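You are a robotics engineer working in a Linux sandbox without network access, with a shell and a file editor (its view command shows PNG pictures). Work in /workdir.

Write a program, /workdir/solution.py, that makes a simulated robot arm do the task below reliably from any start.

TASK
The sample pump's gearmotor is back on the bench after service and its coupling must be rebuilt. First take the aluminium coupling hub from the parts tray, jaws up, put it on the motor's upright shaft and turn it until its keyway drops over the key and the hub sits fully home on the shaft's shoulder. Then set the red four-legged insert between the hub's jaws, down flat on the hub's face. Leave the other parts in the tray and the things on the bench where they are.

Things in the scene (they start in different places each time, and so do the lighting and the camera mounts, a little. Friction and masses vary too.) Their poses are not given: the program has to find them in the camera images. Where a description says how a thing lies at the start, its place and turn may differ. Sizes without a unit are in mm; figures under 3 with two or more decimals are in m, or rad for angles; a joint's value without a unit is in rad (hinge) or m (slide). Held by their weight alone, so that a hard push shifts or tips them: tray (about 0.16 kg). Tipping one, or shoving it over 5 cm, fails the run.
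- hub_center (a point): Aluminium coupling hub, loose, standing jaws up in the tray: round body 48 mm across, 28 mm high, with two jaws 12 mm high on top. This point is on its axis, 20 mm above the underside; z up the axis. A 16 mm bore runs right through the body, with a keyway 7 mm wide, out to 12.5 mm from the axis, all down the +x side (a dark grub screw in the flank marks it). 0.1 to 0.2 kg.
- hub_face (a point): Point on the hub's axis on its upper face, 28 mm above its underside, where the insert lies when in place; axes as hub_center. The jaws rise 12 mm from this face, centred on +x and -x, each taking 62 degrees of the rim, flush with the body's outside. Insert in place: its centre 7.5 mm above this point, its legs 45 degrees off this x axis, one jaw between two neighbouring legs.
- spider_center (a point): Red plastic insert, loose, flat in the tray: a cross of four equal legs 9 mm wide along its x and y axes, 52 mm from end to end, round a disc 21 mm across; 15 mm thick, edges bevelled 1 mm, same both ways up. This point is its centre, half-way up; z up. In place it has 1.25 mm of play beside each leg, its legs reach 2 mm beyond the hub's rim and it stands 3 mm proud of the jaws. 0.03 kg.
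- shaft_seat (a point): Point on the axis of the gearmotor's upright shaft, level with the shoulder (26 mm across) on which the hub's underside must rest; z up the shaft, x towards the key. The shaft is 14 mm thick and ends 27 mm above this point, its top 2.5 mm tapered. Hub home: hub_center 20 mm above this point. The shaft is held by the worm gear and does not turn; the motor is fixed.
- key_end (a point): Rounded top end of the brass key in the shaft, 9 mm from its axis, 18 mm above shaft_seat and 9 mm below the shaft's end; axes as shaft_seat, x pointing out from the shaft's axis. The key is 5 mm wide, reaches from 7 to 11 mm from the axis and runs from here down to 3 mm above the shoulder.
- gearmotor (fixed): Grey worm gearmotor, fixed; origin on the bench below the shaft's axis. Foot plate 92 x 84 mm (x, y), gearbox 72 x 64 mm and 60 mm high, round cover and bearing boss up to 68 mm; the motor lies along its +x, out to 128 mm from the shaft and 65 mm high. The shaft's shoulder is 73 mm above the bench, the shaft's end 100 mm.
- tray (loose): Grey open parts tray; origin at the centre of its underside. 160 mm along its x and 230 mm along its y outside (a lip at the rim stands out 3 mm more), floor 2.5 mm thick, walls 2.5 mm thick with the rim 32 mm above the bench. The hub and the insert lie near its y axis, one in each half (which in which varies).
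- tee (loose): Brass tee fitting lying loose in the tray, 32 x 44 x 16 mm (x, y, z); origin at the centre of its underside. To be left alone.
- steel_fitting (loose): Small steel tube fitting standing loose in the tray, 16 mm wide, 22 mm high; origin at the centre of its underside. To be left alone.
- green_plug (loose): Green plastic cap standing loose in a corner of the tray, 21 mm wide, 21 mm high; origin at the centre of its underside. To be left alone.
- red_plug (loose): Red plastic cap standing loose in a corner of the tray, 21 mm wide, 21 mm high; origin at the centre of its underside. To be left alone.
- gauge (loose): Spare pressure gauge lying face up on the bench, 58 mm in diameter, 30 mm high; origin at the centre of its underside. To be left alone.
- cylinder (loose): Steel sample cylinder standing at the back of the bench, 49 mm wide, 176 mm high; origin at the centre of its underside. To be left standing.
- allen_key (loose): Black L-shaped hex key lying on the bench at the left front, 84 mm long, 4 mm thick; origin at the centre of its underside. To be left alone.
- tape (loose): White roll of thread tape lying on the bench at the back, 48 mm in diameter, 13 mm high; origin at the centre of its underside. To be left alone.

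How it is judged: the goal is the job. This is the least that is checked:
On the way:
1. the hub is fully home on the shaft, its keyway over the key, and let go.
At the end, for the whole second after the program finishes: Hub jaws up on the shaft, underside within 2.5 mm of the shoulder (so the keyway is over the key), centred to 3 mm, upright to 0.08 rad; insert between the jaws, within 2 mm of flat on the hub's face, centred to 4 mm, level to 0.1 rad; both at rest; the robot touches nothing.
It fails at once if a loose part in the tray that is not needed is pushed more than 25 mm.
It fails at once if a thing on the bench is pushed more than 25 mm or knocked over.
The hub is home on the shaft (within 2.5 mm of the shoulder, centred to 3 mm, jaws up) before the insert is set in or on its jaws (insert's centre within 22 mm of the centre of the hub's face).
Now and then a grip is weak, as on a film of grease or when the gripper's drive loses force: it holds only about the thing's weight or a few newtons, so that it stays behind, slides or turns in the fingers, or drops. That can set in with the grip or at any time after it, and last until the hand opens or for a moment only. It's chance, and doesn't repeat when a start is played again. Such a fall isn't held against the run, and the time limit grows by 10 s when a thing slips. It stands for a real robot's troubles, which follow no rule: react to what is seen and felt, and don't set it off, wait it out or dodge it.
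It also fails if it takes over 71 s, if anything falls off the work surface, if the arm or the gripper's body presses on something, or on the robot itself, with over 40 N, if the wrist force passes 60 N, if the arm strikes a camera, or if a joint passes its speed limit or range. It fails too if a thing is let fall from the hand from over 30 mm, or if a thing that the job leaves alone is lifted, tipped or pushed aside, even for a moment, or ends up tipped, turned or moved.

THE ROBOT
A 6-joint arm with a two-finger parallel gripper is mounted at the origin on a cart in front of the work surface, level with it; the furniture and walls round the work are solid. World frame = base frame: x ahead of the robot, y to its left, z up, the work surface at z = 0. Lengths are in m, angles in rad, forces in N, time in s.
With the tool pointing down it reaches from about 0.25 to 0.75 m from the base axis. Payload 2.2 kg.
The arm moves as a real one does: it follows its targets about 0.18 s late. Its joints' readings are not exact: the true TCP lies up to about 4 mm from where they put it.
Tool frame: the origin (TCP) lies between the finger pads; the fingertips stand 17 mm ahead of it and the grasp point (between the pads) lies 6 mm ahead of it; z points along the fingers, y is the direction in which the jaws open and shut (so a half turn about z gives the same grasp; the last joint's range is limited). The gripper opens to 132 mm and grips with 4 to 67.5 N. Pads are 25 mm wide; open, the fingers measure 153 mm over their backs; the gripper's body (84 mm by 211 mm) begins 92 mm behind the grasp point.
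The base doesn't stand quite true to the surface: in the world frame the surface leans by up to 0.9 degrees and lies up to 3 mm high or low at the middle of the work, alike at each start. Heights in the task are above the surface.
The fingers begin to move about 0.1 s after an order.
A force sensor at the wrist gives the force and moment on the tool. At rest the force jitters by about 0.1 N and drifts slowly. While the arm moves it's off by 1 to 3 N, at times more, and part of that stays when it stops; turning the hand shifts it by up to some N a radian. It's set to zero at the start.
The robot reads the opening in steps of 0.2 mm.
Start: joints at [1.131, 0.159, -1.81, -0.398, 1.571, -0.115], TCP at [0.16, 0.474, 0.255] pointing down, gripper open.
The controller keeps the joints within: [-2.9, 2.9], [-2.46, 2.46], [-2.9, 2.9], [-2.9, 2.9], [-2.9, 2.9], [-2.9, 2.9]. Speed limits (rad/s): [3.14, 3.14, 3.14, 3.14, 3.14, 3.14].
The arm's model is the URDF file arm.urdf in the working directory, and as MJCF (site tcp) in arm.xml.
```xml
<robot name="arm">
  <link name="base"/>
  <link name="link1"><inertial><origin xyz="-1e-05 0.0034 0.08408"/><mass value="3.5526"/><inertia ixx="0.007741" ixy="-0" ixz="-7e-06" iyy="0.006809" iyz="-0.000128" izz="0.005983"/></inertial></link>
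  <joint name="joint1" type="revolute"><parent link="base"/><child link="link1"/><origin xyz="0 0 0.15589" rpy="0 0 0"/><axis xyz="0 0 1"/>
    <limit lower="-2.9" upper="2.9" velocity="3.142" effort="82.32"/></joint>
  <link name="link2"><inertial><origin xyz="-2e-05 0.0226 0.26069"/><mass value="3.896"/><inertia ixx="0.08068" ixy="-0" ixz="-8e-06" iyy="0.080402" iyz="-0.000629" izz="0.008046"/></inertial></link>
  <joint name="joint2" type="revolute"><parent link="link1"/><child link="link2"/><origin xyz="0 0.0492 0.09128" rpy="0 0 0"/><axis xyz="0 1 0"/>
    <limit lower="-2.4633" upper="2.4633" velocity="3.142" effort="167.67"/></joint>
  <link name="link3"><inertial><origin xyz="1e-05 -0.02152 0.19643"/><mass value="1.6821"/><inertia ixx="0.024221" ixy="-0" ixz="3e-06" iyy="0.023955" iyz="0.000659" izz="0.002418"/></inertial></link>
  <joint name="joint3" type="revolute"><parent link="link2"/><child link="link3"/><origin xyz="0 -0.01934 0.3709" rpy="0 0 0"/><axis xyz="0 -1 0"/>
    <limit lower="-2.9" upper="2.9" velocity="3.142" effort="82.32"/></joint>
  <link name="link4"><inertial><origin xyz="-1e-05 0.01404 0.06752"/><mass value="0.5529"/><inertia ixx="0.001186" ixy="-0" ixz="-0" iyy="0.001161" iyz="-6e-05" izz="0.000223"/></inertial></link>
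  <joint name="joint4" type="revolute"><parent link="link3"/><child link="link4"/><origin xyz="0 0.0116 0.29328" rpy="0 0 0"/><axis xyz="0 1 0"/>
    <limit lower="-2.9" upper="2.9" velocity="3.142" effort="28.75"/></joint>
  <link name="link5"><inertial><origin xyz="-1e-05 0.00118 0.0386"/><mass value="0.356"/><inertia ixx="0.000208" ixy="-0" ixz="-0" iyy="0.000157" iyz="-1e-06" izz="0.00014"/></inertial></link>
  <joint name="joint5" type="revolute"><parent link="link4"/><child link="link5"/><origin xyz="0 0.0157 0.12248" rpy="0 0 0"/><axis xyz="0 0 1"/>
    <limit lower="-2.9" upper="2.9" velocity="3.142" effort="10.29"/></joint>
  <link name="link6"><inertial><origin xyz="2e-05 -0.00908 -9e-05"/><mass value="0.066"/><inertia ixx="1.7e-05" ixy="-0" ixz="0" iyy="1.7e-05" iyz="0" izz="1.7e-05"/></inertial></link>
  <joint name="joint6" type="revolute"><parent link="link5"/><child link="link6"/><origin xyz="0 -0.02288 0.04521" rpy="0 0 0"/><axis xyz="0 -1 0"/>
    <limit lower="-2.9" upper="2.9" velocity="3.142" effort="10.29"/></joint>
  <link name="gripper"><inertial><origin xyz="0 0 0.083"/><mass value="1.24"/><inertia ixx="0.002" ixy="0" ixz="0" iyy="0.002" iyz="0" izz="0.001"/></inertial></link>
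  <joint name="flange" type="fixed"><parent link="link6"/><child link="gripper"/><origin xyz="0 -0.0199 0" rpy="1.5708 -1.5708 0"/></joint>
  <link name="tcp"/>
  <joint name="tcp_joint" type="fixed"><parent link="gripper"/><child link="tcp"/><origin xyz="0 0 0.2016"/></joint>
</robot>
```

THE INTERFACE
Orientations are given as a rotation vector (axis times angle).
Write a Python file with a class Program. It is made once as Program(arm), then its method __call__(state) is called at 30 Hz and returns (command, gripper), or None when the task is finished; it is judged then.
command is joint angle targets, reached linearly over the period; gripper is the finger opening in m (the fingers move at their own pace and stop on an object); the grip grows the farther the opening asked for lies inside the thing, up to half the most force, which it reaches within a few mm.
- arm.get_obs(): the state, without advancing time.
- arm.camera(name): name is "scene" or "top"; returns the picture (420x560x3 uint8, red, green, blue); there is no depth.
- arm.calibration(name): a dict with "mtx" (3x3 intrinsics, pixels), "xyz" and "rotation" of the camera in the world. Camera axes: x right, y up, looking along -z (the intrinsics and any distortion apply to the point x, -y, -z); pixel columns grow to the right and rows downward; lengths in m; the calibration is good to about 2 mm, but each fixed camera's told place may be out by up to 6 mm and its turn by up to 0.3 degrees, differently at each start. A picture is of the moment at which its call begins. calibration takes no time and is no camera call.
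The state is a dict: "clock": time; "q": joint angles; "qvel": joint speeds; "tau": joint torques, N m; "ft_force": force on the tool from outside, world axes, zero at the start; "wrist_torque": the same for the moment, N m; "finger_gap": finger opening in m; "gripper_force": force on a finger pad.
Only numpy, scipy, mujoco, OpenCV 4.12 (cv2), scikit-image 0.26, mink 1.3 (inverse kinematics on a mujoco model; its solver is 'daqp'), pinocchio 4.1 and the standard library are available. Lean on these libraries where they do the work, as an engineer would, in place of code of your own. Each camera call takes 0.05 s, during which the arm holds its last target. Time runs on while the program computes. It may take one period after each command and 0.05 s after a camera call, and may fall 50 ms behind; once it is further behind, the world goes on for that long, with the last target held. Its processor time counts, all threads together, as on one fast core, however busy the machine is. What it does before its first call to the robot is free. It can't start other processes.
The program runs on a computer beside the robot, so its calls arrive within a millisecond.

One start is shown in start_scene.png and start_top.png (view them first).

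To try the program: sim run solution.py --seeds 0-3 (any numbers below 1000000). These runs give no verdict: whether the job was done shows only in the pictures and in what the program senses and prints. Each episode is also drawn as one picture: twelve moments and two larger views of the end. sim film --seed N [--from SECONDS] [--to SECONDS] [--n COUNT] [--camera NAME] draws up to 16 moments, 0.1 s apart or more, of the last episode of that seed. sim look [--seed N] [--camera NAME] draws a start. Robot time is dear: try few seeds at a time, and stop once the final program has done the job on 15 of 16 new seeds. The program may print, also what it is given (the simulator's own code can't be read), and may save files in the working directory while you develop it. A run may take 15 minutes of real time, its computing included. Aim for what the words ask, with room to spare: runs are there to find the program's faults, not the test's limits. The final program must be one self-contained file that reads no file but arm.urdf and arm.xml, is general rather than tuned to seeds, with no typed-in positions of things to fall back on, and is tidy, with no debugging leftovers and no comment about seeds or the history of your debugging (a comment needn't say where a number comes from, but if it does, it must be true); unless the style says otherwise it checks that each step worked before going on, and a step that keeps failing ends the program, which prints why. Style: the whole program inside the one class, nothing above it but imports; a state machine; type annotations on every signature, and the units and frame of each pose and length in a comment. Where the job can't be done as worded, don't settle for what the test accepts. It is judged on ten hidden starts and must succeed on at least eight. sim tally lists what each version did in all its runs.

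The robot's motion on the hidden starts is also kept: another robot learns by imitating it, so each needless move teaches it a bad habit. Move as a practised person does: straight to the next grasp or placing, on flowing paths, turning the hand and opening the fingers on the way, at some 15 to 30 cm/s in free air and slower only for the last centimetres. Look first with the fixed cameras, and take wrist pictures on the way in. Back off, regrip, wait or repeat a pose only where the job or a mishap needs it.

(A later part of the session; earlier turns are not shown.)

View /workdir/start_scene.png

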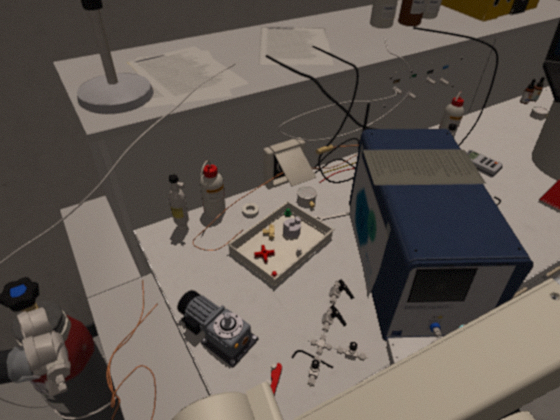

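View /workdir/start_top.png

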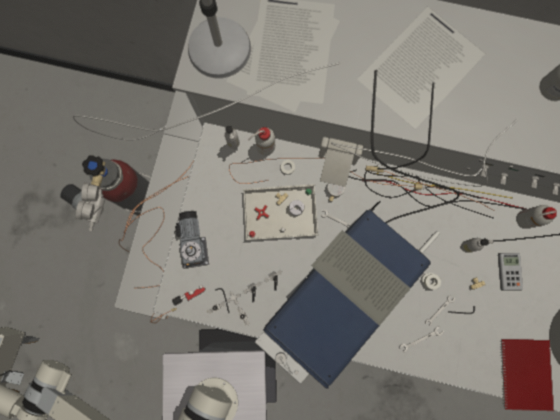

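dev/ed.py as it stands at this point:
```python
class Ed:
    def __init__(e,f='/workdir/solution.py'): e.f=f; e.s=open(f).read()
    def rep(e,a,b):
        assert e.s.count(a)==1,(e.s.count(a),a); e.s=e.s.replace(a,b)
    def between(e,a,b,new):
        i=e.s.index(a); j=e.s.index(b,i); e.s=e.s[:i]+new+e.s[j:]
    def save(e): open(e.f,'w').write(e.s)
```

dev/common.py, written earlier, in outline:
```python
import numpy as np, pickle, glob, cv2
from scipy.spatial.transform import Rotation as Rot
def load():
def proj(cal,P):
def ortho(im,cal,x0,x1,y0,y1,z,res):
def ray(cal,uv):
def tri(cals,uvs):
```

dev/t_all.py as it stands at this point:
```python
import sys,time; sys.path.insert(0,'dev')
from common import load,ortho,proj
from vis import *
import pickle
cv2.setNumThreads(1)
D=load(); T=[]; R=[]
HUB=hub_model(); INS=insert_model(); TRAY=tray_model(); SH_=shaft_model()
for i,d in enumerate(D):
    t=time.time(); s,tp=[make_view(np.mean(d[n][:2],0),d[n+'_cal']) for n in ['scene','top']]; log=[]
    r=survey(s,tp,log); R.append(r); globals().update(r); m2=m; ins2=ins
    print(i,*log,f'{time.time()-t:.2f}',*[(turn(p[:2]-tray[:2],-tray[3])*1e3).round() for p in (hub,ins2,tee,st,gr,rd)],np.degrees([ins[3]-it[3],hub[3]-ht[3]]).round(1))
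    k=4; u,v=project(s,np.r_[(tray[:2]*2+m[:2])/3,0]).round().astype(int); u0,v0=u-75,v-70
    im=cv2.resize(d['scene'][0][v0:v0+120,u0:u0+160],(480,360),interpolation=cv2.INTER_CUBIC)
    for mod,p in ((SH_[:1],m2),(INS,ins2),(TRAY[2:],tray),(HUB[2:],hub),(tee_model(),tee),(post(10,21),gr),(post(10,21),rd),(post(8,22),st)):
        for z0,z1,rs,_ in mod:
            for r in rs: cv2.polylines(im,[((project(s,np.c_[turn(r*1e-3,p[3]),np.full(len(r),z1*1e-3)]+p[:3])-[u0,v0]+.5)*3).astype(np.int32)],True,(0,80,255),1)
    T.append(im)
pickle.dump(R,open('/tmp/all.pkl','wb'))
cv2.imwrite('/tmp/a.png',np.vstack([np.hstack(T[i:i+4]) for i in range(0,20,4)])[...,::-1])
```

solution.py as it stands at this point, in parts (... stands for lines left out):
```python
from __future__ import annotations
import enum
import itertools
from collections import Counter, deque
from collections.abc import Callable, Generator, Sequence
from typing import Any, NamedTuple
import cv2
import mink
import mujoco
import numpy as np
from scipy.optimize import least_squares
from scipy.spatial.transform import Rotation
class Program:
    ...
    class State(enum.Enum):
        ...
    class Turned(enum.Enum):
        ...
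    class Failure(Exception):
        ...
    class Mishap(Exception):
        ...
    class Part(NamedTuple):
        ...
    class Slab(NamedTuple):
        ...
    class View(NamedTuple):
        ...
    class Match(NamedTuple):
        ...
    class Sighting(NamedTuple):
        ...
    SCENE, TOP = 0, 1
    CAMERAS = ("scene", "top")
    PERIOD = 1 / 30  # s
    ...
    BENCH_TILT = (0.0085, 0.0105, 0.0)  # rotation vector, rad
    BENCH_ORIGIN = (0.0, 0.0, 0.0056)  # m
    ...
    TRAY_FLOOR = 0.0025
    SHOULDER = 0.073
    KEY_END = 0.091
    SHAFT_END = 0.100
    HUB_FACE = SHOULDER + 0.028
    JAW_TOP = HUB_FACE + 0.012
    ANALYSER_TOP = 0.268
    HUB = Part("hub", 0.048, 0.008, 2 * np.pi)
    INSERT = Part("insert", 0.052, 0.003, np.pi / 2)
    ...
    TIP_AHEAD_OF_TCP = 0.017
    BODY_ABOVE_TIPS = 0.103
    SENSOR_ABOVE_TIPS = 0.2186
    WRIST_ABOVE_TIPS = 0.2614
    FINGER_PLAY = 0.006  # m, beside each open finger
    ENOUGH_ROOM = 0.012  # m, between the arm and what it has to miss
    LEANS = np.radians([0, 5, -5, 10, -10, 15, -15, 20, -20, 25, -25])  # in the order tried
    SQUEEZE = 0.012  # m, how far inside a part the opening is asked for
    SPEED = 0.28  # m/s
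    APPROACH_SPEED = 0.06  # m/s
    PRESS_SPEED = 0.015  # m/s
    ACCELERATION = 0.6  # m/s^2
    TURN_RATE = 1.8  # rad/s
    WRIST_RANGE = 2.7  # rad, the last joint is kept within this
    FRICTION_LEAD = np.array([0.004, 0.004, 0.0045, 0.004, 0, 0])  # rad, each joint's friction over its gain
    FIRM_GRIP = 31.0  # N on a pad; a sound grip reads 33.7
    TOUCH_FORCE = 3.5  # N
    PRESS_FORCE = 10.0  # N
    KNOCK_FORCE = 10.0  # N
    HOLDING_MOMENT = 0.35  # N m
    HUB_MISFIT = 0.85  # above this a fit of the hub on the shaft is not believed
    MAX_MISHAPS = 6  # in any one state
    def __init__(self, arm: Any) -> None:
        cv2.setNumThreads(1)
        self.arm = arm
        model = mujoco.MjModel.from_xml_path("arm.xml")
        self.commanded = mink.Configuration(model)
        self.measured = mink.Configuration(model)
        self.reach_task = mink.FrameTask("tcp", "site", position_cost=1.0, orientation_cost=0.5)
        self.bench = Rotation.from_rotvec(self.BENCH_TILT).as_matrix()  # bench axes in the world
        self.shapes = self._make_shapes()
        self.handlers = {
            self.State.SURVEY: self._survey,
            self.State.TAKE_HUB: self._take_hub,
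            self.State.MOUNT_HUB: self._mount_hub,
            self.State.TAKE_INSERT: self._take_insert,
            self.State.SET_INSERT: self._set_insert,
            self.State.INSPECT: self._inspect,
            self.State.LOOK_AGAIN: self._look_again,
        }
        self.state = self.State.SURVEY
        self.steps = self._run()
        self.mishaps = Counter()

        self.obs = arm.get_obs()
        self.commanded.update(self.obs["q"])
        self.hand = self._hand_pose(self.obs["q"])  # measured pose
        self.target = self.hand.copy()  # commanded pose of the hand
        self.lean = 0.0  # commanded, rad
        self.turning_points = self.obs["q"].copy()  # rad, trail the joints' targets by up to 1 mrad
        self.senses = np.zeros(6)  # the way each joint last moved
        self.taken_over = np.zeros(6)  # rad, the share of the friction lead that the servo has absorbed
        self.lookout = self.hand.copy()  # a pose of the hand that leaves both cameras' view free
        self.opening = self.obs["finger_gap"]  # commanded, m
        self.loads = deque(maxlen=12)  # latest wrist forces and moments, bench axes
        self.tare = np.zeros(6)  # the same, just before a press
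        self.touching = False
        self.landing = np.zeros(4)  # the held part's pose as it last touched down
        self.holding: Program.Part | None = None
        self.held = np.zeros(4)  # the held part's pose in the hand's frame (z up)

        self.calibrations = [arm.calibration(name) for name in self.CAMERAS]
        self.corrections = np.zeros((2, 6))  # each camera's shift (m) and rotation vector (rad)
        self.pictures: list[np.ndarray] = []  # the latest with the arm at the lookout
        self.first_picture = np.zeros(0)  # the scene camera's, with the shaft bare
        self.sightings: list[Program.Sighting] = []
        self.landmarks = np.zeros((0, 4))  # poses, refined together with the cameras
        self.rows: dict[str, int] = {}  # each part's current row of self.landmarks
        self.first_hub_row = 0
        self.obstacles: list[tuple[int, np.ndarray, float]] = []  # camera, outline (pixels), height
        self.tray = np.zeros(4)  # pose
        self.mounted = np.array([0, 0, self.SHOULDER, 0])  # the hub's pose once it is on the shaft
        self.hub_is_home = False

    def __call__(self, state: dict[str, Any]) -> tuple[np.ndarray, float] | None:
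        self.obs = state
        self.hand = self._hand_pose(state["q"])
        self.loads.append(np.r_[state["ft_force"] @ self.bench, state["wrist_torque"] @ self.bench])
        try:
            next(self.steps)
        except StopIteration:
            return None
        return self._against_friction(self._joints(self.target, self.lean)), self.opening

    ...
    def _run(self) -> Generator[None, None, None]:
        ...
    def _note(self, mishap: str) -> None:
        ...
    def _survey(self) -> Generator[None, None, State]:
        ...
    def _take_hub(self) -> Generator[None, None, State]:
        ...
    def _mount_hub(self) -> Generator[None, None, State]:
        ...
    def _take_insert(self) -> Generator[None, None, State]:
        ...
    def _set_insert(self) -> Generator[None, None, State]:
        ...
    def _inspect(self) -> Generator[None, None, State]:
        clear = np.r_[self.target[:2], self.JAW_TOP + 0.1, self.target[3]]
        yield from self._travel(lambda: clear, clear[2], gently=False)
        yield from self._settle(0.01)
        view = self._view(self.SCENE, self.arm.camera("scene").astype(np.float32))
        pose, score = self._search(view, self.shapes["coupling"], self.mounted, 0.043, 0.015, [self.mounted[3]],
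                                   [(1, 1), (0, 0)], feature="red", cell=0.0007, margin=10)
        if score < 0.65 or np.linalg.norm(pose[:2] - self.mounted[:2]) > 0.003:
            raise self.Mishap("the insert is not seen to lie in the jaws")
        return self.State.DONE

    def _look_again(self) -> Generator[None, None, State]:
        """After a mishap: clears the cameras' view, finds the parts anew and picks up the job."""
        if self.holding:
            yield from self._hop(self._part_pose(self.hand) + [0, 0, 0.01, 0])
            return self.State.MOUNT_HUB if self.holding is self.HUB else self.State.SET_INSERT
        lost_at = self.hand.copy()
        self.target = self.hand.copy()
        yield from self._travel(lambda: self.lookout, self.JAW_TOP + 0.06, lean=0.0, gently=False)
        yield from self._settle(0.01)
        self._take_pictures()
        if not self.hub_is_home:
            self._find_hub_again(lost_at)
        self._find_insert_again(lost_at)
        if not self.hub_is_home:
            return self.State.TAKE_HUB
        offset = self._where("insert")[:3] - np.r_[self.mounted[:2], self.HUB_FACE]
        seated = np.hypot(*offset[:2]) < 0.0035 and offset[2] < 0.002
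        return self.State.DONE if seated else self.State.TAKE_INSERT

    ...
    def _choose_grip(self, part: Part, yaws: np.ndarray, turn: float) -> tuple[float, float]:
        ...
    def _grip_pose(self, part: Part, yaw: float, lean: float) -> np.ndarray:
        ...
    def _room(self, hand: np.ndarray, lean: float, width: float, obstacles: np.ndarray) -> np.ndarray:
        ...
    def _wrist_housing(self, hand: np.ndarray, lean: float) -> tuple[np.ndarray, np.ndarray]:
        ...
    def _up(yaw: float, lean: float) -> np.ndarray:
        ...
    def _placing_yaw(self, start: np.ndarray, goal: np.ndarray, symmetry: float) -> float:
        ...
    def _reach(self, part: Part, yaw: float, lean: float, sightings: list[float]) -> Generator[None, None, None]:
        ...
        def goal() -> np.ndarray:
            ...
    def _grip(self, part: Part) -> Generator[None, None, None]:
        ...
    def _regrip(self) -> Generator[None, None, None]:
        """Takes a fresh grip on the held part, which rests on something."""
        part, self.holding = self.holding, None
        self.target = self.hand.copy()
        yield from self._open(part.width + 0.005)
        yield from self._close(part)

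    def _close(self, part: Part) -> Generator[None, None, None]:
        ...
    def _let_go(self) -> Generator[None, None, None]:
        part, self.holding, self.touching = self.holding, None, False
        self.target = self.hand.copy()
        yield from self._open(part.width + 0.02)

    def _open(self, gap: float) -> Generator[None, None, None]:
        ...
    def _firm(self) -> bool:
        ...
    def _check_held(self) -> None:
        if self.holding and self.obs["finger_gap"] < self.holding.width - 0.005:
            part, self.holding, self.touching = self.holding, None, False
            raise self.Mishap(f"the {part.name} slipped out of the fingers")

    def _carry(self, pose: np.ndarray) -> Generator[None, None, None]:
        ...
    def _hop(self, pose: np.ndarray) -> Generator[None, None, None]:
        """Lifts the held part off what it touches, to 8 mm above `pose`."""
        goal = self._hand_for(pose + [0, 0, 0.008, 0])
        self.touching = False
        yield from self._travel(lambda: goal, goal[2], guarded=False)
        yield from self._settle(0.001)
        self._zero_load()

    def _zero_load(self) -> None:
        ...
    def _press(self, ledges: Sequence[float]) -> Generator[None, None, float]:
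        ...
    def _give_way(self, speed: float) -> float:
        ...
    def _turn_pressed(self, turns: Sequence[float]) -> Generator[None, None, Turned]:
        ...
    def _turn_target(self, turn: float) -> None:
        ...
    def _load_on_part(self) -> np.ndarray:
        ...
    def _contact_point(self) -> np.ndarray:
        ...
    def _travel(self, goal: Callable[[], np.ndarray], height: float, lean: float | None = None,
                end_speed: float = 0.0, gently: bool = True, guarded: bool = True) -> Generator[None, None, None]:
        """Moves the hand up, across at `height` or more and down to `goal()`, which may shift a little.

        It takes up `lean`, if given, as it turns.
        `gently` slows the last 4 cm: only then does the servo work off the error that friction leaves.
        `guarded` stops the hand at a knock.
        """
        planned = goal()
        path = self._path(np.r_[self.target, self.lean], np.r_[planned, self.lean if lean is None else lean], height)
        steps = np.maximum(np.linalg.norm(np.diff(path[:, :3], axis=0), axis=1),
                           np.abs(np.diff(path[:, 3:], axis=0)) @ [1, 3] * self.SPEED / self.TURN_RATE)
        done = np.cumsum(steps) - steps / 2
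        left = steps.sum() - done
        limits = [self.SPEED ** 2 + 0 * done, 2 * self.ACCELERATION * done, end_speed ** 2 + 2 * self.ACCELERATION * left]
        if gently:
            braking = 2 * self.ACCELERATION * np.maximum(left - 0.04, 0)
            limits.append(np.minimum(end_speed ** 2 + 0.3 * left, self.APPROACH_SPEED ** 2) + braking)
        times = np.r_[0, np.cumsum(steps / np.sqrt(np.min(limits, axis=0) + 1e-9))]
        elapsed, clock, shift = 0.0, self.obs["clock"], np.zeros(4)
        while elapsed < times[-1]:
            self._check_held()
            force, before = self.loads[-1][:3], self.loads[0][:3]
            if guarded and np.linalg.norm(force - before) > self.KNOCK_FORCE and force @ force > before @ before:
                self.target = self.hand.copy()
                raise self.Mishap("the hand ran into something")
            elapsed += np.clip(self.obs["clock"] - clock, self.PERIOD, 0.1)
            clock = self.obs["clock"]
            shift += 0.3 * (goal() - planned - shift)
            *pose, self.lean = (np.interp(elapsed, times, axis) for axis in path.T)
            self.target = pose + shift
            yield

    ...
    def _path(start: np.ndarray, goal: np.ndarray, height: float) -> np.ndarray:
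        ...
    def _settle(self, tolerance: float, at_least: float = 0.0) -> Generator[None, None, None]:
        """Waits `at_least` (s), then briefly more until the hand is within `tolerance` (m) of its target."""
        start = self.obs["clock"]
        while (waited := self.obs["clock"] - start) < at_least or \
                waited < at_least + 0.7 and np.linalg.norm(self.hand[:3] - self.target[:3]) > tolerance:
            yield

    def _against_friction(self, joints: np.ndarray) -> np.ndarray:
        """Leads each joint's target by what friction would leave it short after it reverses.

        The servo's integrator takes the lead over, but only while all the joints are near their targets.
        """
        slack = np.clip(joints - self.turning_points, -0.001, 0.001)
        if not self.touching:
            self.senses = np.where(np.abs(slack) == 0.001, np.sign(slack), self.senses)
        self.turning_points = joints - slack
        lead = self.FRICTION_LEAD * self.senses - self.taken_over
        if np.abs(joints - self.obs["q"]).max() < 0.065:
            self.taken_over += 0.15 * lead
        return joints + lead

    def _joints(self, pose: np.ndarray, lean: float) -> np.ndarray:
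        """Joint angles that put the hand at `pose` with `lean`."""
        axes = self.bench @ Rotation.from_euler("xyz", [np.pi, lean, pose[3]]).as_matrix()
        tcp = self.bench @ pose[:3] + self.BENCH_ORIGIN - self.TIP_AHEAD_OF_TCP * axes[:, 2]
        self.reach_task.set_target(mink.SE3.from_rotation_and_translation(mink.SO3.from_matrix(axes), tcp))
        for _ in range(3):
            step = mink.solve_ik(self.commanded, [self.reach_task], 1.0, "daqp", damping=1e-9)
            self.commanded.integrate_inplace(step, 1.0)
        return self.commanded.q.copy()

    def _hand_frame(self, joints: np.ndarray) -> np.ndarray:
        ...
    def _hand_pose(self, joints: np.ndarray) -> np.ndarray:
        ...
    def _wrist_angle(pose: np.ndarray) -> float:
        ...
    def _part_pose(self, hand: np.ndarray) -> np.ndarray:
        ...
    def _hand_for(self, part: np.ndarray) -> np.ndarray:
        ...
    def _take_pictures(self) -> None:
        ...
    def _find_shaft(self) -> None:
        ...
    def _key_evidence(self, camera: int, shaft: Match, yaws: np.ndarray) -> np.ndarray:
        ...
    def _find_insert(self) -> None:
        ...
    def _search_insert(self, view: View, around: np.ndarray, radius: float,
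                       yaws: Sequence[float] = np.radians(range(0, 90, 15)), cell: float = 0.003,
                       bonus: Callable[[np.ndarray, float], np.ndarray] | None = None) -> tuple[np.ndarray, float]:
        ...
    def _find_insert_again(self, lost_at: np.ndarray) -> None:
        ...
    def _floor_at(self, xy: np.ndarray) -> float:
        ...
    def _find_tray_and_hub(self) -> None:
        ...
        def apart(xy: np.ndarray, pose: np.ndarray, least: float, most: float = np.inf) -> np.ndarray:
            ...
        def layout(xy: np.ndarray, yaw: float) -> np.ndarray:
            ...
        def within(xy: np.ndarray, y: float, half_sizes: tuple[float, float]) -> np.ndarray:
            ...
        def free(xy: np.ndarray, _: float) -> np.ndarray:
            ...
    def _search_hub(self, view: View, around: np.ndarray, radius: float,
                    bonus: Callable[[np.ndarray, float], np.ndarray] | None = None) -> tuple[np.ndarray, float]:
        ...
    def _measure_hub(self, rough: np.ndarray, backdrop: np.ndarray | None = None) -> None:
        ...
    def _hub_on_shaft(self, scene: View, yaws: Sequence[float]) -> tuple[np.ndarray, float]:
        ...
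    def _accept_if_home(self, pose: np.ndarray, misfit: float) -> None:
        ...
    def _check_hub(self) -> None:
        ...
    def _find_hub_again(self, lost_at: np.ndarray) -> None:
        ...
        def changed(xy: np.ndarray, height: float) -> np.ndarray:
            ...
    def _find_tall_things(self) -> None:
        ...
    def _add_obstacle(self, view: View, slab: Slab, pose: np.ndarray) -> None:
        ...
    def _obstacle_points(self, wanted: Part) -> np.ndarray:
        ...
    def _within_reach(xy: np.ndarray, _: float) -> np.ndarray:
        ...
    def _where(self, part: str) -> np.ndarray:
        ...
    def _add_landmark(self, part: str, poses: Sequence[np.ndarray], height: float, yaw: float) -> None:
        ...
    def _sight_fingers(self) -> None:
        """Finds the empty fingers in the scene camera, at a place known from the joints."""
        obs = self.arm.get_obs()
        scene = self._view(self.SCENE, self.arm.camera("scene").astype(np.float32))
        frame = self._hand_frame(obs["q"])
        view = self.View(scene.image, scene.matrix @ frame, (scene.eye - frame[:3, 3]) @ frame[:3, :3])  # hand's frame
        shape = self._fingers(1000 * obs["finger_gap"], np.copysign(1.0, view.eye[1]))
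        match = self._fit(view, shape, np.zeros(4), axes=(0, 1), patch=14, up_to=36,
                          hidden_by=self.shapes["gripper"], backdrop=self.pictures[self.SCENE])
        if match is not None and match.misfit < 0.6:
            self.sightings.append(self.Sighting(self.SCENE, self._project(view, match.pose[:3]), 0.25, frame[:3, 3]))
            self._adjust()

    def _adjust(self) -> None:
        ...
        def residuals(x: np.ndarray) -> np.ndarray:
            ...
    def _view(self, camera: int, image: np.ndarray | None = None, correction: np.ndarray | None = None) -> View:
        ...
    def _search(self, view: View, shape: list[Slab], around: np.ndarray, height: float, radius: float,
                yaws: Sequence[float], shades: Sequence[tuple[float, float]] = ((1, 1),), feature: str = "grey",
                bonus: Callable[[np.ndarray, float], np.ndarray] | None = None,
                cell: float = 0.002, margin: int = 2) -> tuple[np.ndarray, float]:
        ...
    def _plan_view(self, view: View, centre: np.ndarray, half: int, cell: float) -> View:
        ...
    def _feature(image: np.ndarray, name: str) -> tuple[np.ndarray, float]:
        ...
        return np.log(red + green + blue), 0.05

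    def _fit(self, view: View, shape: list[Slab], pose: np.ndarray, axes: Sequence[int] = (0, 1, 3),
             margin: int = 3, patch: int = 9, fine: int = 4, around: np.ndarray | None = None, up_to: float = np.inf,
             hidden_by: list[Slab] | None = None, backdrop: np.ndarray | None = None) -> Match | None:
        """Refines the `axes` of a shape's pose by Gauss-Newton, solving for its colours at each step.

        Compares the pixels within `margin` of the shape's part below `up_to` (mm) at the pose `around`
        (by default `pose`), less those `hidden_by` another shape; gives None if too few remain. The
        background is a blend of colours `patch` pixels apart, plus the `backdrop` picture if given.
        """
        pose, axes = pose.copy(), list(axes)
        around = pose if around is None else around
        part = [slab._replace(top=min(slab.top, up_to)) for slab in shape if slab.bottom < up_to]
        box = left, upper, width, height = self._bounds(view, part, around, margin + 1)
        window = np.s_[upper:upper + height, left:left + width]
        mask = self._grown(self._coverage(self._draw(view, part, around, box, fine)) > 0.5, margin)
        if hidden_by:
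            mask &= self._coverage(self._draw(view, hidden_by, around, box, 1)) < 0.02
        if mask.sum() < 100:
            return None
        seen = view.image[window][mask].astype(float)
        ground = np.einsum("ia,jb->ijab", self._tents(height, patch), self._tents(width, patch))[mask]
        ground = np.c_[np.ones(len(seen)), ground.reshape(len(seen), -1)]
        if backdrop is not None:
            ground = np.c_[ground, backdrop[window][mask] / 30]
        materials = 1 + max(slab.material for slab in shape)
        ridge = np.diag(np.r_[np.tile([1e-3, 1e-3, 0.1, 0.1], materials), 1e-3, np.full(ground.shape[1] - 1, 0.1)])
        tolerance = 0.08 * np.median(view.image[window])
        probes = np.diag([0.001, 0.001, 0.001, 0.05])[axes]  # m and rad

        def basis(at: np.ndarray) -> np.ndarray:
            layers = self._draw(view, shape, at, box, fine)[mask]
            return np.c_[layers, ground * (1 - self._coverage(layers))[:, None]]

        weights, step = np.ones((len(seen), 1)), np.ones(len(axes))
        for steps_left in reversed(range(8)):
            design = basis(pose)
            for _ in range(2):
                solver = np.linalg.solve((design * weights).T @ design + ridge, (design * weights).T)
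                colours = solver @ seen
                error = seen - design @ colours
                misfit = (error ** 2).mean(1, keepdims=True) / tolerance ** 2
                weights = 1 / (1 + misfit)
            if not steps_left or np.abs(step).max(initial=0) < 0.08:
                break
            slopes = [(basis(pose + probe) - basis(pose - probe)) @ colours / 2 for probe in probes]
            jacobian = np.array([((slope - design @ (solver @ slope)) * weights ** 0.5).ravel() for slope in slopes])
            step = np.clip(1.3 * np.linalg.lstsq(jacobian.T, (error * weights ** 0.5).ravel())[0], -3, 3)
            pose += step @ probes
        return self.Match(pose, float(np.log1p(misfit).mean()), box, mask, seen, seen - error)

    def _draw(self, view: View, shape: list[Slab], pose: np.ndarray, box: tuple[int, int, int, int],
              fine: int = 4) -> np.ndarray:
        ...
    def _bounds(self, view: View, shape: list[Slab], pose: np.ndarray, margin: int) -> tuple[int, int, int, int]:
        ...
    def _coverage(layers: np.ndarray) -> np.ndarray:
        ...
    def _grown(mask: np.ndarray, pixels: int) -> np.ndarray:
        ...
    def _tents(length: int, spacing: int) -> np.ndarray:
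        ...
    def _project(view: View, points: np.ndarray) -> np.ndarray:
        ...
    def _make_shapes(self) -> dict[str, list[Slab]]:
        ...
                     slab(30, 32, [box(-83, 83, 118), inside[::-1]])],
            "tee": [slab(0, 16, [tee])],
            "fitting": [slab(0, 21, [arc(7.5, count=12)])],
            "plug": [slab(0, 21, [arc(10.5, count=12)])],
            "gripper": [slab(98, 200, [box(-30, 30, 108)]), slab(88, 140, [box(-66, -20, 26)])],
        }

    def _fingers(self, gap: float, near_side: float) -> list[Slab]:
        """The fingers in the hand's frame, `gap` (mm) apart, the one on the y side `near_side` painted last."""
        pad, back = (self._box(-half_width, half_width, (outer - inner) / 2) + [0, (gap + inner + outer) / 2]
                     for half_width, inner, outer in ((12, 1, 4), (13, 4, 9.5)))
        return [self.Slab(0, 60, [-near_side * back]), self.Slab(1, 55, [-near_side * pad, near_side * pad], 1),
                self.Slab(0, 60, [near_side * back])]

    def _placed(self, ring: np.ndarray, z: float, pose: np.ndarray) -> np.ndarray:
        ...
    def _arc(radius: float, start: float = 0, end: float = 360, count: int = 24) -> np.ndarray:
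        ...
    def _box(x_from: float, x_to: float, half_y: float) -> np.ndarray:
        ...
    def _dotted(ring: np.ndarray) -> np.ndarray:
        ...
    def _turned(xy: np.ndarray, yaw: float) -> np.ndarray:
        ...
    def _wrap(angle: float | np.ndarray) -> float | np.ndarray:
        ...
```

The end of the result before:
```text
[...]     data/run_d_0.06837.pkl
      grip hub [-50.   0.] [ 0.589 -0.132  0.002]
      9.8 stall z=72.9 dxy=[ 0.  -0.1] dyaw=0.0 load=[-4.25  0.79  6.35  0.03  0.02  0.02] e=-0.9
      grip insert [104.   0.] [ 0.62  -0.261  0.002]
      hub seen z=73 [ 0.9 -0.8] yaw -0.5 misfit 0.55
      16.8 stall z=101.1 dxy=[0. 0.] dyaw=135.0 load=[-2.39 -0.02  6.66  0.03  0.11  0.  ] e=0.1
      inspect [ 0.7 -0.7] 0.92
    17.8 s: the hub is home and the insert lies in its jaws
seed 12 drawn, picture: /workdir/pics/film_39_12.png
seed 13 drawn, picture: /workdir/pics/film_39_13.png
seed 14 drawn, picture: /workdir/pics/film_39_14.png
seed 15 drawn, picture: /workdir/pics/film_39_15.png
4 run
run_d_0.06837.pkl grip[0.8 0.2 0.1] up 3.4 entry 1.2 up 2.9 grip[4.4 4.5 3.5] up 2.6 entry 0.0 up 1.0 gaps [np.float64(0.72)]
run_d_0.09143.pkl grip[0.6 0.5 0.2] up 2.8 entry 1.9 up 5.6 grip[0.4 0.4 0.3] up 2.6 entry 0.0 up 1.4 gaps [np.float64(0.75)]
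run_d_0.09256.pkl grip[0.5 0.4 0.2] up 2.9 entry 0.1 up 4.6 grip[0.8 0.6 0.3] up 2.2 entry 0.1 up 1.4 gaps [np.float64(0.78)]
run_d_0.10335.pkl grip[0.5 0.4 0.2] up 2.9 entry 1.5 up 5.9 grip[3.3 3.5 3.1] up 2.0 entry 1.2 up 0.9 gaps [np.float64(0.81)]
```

```bash
cd /workdir; python - <<'E'
import sys; sys.path.insert(0,'dev')
from ed import Ed
e=Ed()
e.between("    def _against_friction(","    def _joints(","")
e.rep("self._against_friction(self._joints(self.target, self.lean))","self._joints(self.target, self.lean)")
e.between("    FRICTION_LEAD =","    FIRM_GRIP =","")
e.between("        self.turning_points =","        self.lookout =","")
e.rep('''        part, self.holding, self.touching = self.holding, None, False
        self.target''','''        part, self.holding = self.holding, None
        self.target''')
e.rep('''        self.touching = False
        yield from self._travel''','''        yield from self._travel''')
e.rep("part, self.holding, self.touching = self.holding, None, False","part, self.holding = self.holding, None")
e.rep("np.maximum(left - 0.04, 0)","np.maximum(left - 0.045, 0)")
e.rep("slows the last 4 cm:","slows the last 45 mm:")
# outline instead of up_to
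e.rep("around: np.ndarray | None = None, up_to: float = np.inf,\n             hidden_by","around: np.ndarray | None = None,\n             outline: list[Slab] | None = None, hidden_by")
e.rep('''hidden_by: list[Slab] | None = None, backdrop: np.ndarray | None = None) -> Match | None:''','''hidden_by: list[Slab] | None = None,
             backdrop: np.ndarray | None = None) -> Match | None:''')
e.rep('''        Compares the pixels within `margin` of the shape's part below `up_to` (mm) at the pose `around`
        (by default `pose`), less those''','''        Compares the pixels within `margin` of `outline` at the pose `around` (by default the shape at
        `pose`), less those''')
e.rep('''        part = [slab._replace(top=min(slab.top, up_to)) for slab in shape if slab.bottom < up_to]
''','''        outline = outline or shape
''')
e.rep("self._bounds(view, part, around","self._bounds(view, outline, around")
e.rep("self._draw(view, part, around","self._draw(view, outline, around")
e.rep("axes=(0, 1), patch=14, up_to=36,","axes=(0, 1), patch=14, outline=tips,")
e.rep("        match = self._fit(view, shape, np.zeros(4)","        tips = [slab._replace(top=36) for slab in shape]\n        match = self._fit(view, shape, np.zeros(4)")
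e.rep('''    def _fingers(self''','''    def _shadowed_hub(self, slant: np.ndarray) -> list[Slab]:
        """The hub with its shadows; they fall `slant` (x, y in the hub's frame) aside for each mm of height."""
        *body, jaws = self.shapes["hub"]
        rim, bore = np.float32(self._arc(24)), np.float32(self._arc(8.2, count=12))

        def swept(ring: np.ndarray, low: float, high: float) -> np.ndarray:
            return cv2.convexHull(np.float32(np.vstack([ring + low * slant, ring + high * slant])))[:, 0]

        def overlap(a: np.ndarray, b: np.ndarray) -> list[np.ndarray]:
            area, ring = cv2.intersectConvexConvex(a, b)
            return [ring[:, 0]] if area > 1 else []

        floor = [self.Slab(0, 0, [swept(jaw, 28, 40)], 2) for jaw in jaws.rings]
        floor.append(self.Slab(0, 0, [swept(rim, 0, 28), *overlap(bore, swept(bore, 28, 28))], 2))
        face = [self.Slab(jaws.bottom, jaws.bottom, [ring], 3)
                for jaw in jaws.rings for ring in overlap(rim, swept(jaw, 0, 12))]
        return [*floor, *body, *face, jaws]

    def _fingers(self''')
e.save()
E
cat > dev/t_sh.py <<'E'
import sys,time; sys.path[:0]=['dev','.']
from common import *
import solution
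from multiprocessing import Pool
np.set_printoptions(precision=1,suppress=True,linewidth=200)
class Arm:
    def __init__(s,d): s.d=d
    def get_obs(s): return s.d['st']
    def camera(s,n): return s.d[n][0]
    def calibration(s,n): return s.d[n+'_cal']
D=load()
def prep(i):
    P=solution.Program(Arm(D[i])); got=[]; P._take_pictures(); P._find_shaft(); P._find_insert()
    P._measure_hub=lambda r:(got.append(r),P.rows.update(hub=0)); P._find_tray_and_hub(); return P,got[0]
def one(i):
    P,rough=prep(i); V=[P._view(0),P._view(1)]; H=P.shapes['hub']; rough=P._fit(V[0],H,rough).pose; out=[]; ims=[]
    tot=lambda m:m.misfit*len(m.seen)
    t=time.process_time()
    def cost(L,vs): return sum(tot(P._fit(v,P._shadowed_hub(P._turned(L,-rough[3])),rough,axes=(),outline=H,margin=4,patch=20,fine=2)) for v in vs)
    C=np.vstack([P._arc(r,count=n) for r,n in((.12,6),(.3,10),(.6,12),(1.0,14))]); L=C[np.argmin([cost(l,V[1:]) for l in C])]
    C=L+np.vstack([[0,0],P._arc(.05+.12*np.hypot(*L),count=6)]); L=C[np.argmin([cost(l,V) for l in C])]; t=time.process_time()-t
    for sh,kw in ((0,{}),(0,dict(patch=6,margin=2)),(1,{}),(1,dict(patch=14)),(1,dict(patch=7,margin=2))):
        S=[[P._fit(v,P._shadowed_hub(P._turned(L,-rough[3]-a)) if sh else H,rough+[0,0,0,a],around=rough,outline=H,**kw) for v in V] for a in (0,np.pi)]
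        c=np.array([[tot(m) for m in s] for s in S]); k=c.sum(1).argmin(); s,tp=S[k]
        out.append(np.r_[(s.pose-tp.pose)[:2]*1e3,np.degrees(s.pose[3]-tp.pose[3]),c[1-k]-c[k],np.degrees(s.pose[3])%360,(s.pose-rough)[:2]*1e3,(tp.pose-rough)[:2]*1e3])
        if sh and not kw:
            for m,v in zip(S[k],V):
                u,w,a,b=m.box; im=v.image[w:w+b,u:u+a]; pr=im*0; pr[m.mask]=m.drawn; g=255/im.max()
                ims+=[cv2.resize(np.clip(x*g,0,255).astype(np.uint8),(150,150),interpolation=cv2.INTER_CUBIC) for x in(im,pr)]
    return np.array(out),L,t,np.hstack(ims)
if __name__=='__main__':
    with Pool(4) as p: R=p.map(one,range(len(D)))
    O=np.array([r[0] for r in R])
    for i,r in enumerate(R): print(i,r[1].round(2).tolist(),round(r[2],2),r[0][0][:6],r[0][2])
    for k in range(O.shape[1]): print(k,'mean',O[:,k,:3].mean(0),'std',O[:,k,:3].std(0).round(2).tolist(),'max',abs(O[:,k,:3]).max(0),'margin',np.sort(O[:,k,3:5].sum(1))[:4],'14:',O[14,k,5].round())
    T=[r[3] for r in R]; T+=[T[0]*0]*(-len(T)%3); cv2.imwrite('/tmp/a.png',np.vstack([np.hstack(T[i:i+3]) for i in range(0,len(T),3)])[...,::-1])
E
OMP_NUM_THREADS=1 python dev/t_sh.py
```

View /tmp/a.png

```text
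0 [-0.0, 0.1] 0.16 [ -0.4  -0.2   0.4  41.9  11.2 209.1] [ -0.2  -0.1   1.4  39.5  14.3 208.7   0.1   0.1   0.3   0.2]
1 [-0.09, 0.16] 0.16 [ 0.7 -0.1 -0.9 19.7  6.5 21. ] [ 0.1 -0.1  0.6 19.9  8.8 21.2  0.1 -0.2 -0.  -0.1]
2 [0.06, -0.49] 0.17 [-2.4  1.9  0.9 23.6 20.7 91.6] [-2.3  1.7 -5.3 -2.6 17.9 90.  -0.  -0.   2.3 -1.7]
3 [0.03, -0.16] 0.17 [  0.1  -1.4  -3.6   2.6   0.4 269.7] [  0.4  -0.6  -1.8   6.7  18.7 267.6   0.2  -0.   -0.2   0.6]
4 [-0.06, -0.1] 0.17 [ -2.1   0.3  -0.5  19.4   9.1 335.9] [ -2.1   0.   -0.9  16.4   5.1 335.5  -0.1   0.1   1.9   0. ]
5 [0.09, 0.16] 0.16 [  1.   -1.2  -0.6  28.   15.5 168. ] [  1.   -1.4   1.9  28.5  18.9 167.   -0.   -0.   -1.    1.4]
6 [-0.18, 0.0] 0.16 [ -0.4  -0.9   2.8  27.8  16.7 236. ] [ -1.   -0.7  -3.6  14.5   8.3 233.3   0.2   0.2   1.1   0.9]
7 [0.16, 0.18] 0.18 [-0.6  0.4  2.  35.4 17.6 58. ] [-0.9  0.6  0.4  7.1  8.7 59.2  0.   0.2  0.9 -0.4]
8 [0.3, 0.0] 0.16 [-2.5 -0.4 -2.2 11.7  7.1  1.7] [-2.3 -0.7  1.4 10.3 12.9  1.6  0.   0.   2.3  0.8]
9 [-0.21, 0.0] 0.15 [  0.5  -0.6  -2.7  20.6  15.4 135.9] [ -0.6  -0.4   0.3  17.4   1.1 136.    0.1  -0.    0.6   0.4]
10 [0.14, 0.21] 0.16 [  0.1   0.7  -1.9  23.8  21.1 161.9] [  0.2  -0.    3.9  31.5  32.7 161.7   0.    0.   -0.2   0.1]
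11 [-0.79, -0.78] 0.16 [ -0.3  -0.1   6.8  17.1  16.9 148.6] [ -0.5  -0.4   1.9  22.4  14.1 148.5   0.5   0.3   1.    0.7]
12 [-0.05, 0.21] 0.15 [ 1.   0.  -1.  31.3  4.6 38.1] [ 0.8  0.5 -1.7 31.5  6.7 37.9  0.2  0.1 -0.6 -0.4]
13 [-0.26, -0.07] 0.15 [ 0.6  0.5  1.3 17.3  3.  25.6] [ 0.4  0.  -0.  14.8 -8.2 25.1 -0.2 -0.2 -0.6 -0.2]
14 [0.2, 0.1] 0.15 [  0.3   1.5  -1.7  -1.2   2.  209. ] [  0.2   0.7   0.9  -6.4   8.4 210.2   0.2  -0.3  -0.   -1. ]
15 [-0.14, 0.21] 0.16 [  0.1   0.2  -0.6  27.8  15.9 192.7] [ -0.4   0.6   2.8  25.5  18.1 192.9   0.2   0.1   0.5  -0.5]
16 [-0.03, -0.16] 0.14 [ -0.9   2.1  -0.6  50.4  25.4 230.9] [ -1.1   1.7  -0.1  48.2  24.6 231.4  -0.2  -0.3   0.9  -2. ]
17 [-0.18, 0.0] 0.16 [  2.9  -0.4   0.7  33.4  17.7 224.8] [  2.3  -0.9   3.2  19.6   6.5 225.    0.3  -0.3  -2.    0.6]
18 [0.9, -0.43] 0.14 [ -1.1  -1.2  -2.5  19.   15.  234.5] [ -0.9  -1.3  -1.9  14.6  15.3 234.2   0.   -0.    0.9   1.3]
19 [0.14, 0.21] 0.16 [ 0.3  0.1 -1.7 29.8  7.7 65.1] [ 0.5  0.2 -0.5 22.1  8.6 65.3  0.   0.1 -0.5 -0.2]
0 mean [-0.2  0.1 -0.3] std [1.23, 0.94, 2.26] max [2.9 2.1 6.8] margin [ 0.8  3.  18.7 20.3] 14: 209.0
1 mean [-0.1  0.  -0.4] std [1.21, 0.85, 1.66] max [3.  1.9 3.2] margin [ 1.9  4.4 12.  19.6] 14: 28.0
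2 mean [-0.3 -0.   0.2] std [1.12, 0.82, 2.22] max [2.3 1.7 5.3] margin [ 1.9  6.7 15.3 15.9] 14: 210.0
3 mean [-0.3 -0.   0. ] std [1.17, 0.77, 1.98] max [2.5 1.6 4.3] margin [ 9.1 12.2 13.1 16.7] 14: 211.0
4 mean [-0.3 -0.1 -0. ] std [1.15, 0.72, 2.43] max [2.6 1.6 4.5] margin [ 0.2  8.5 14.7 18.4] 14: 210.0
```

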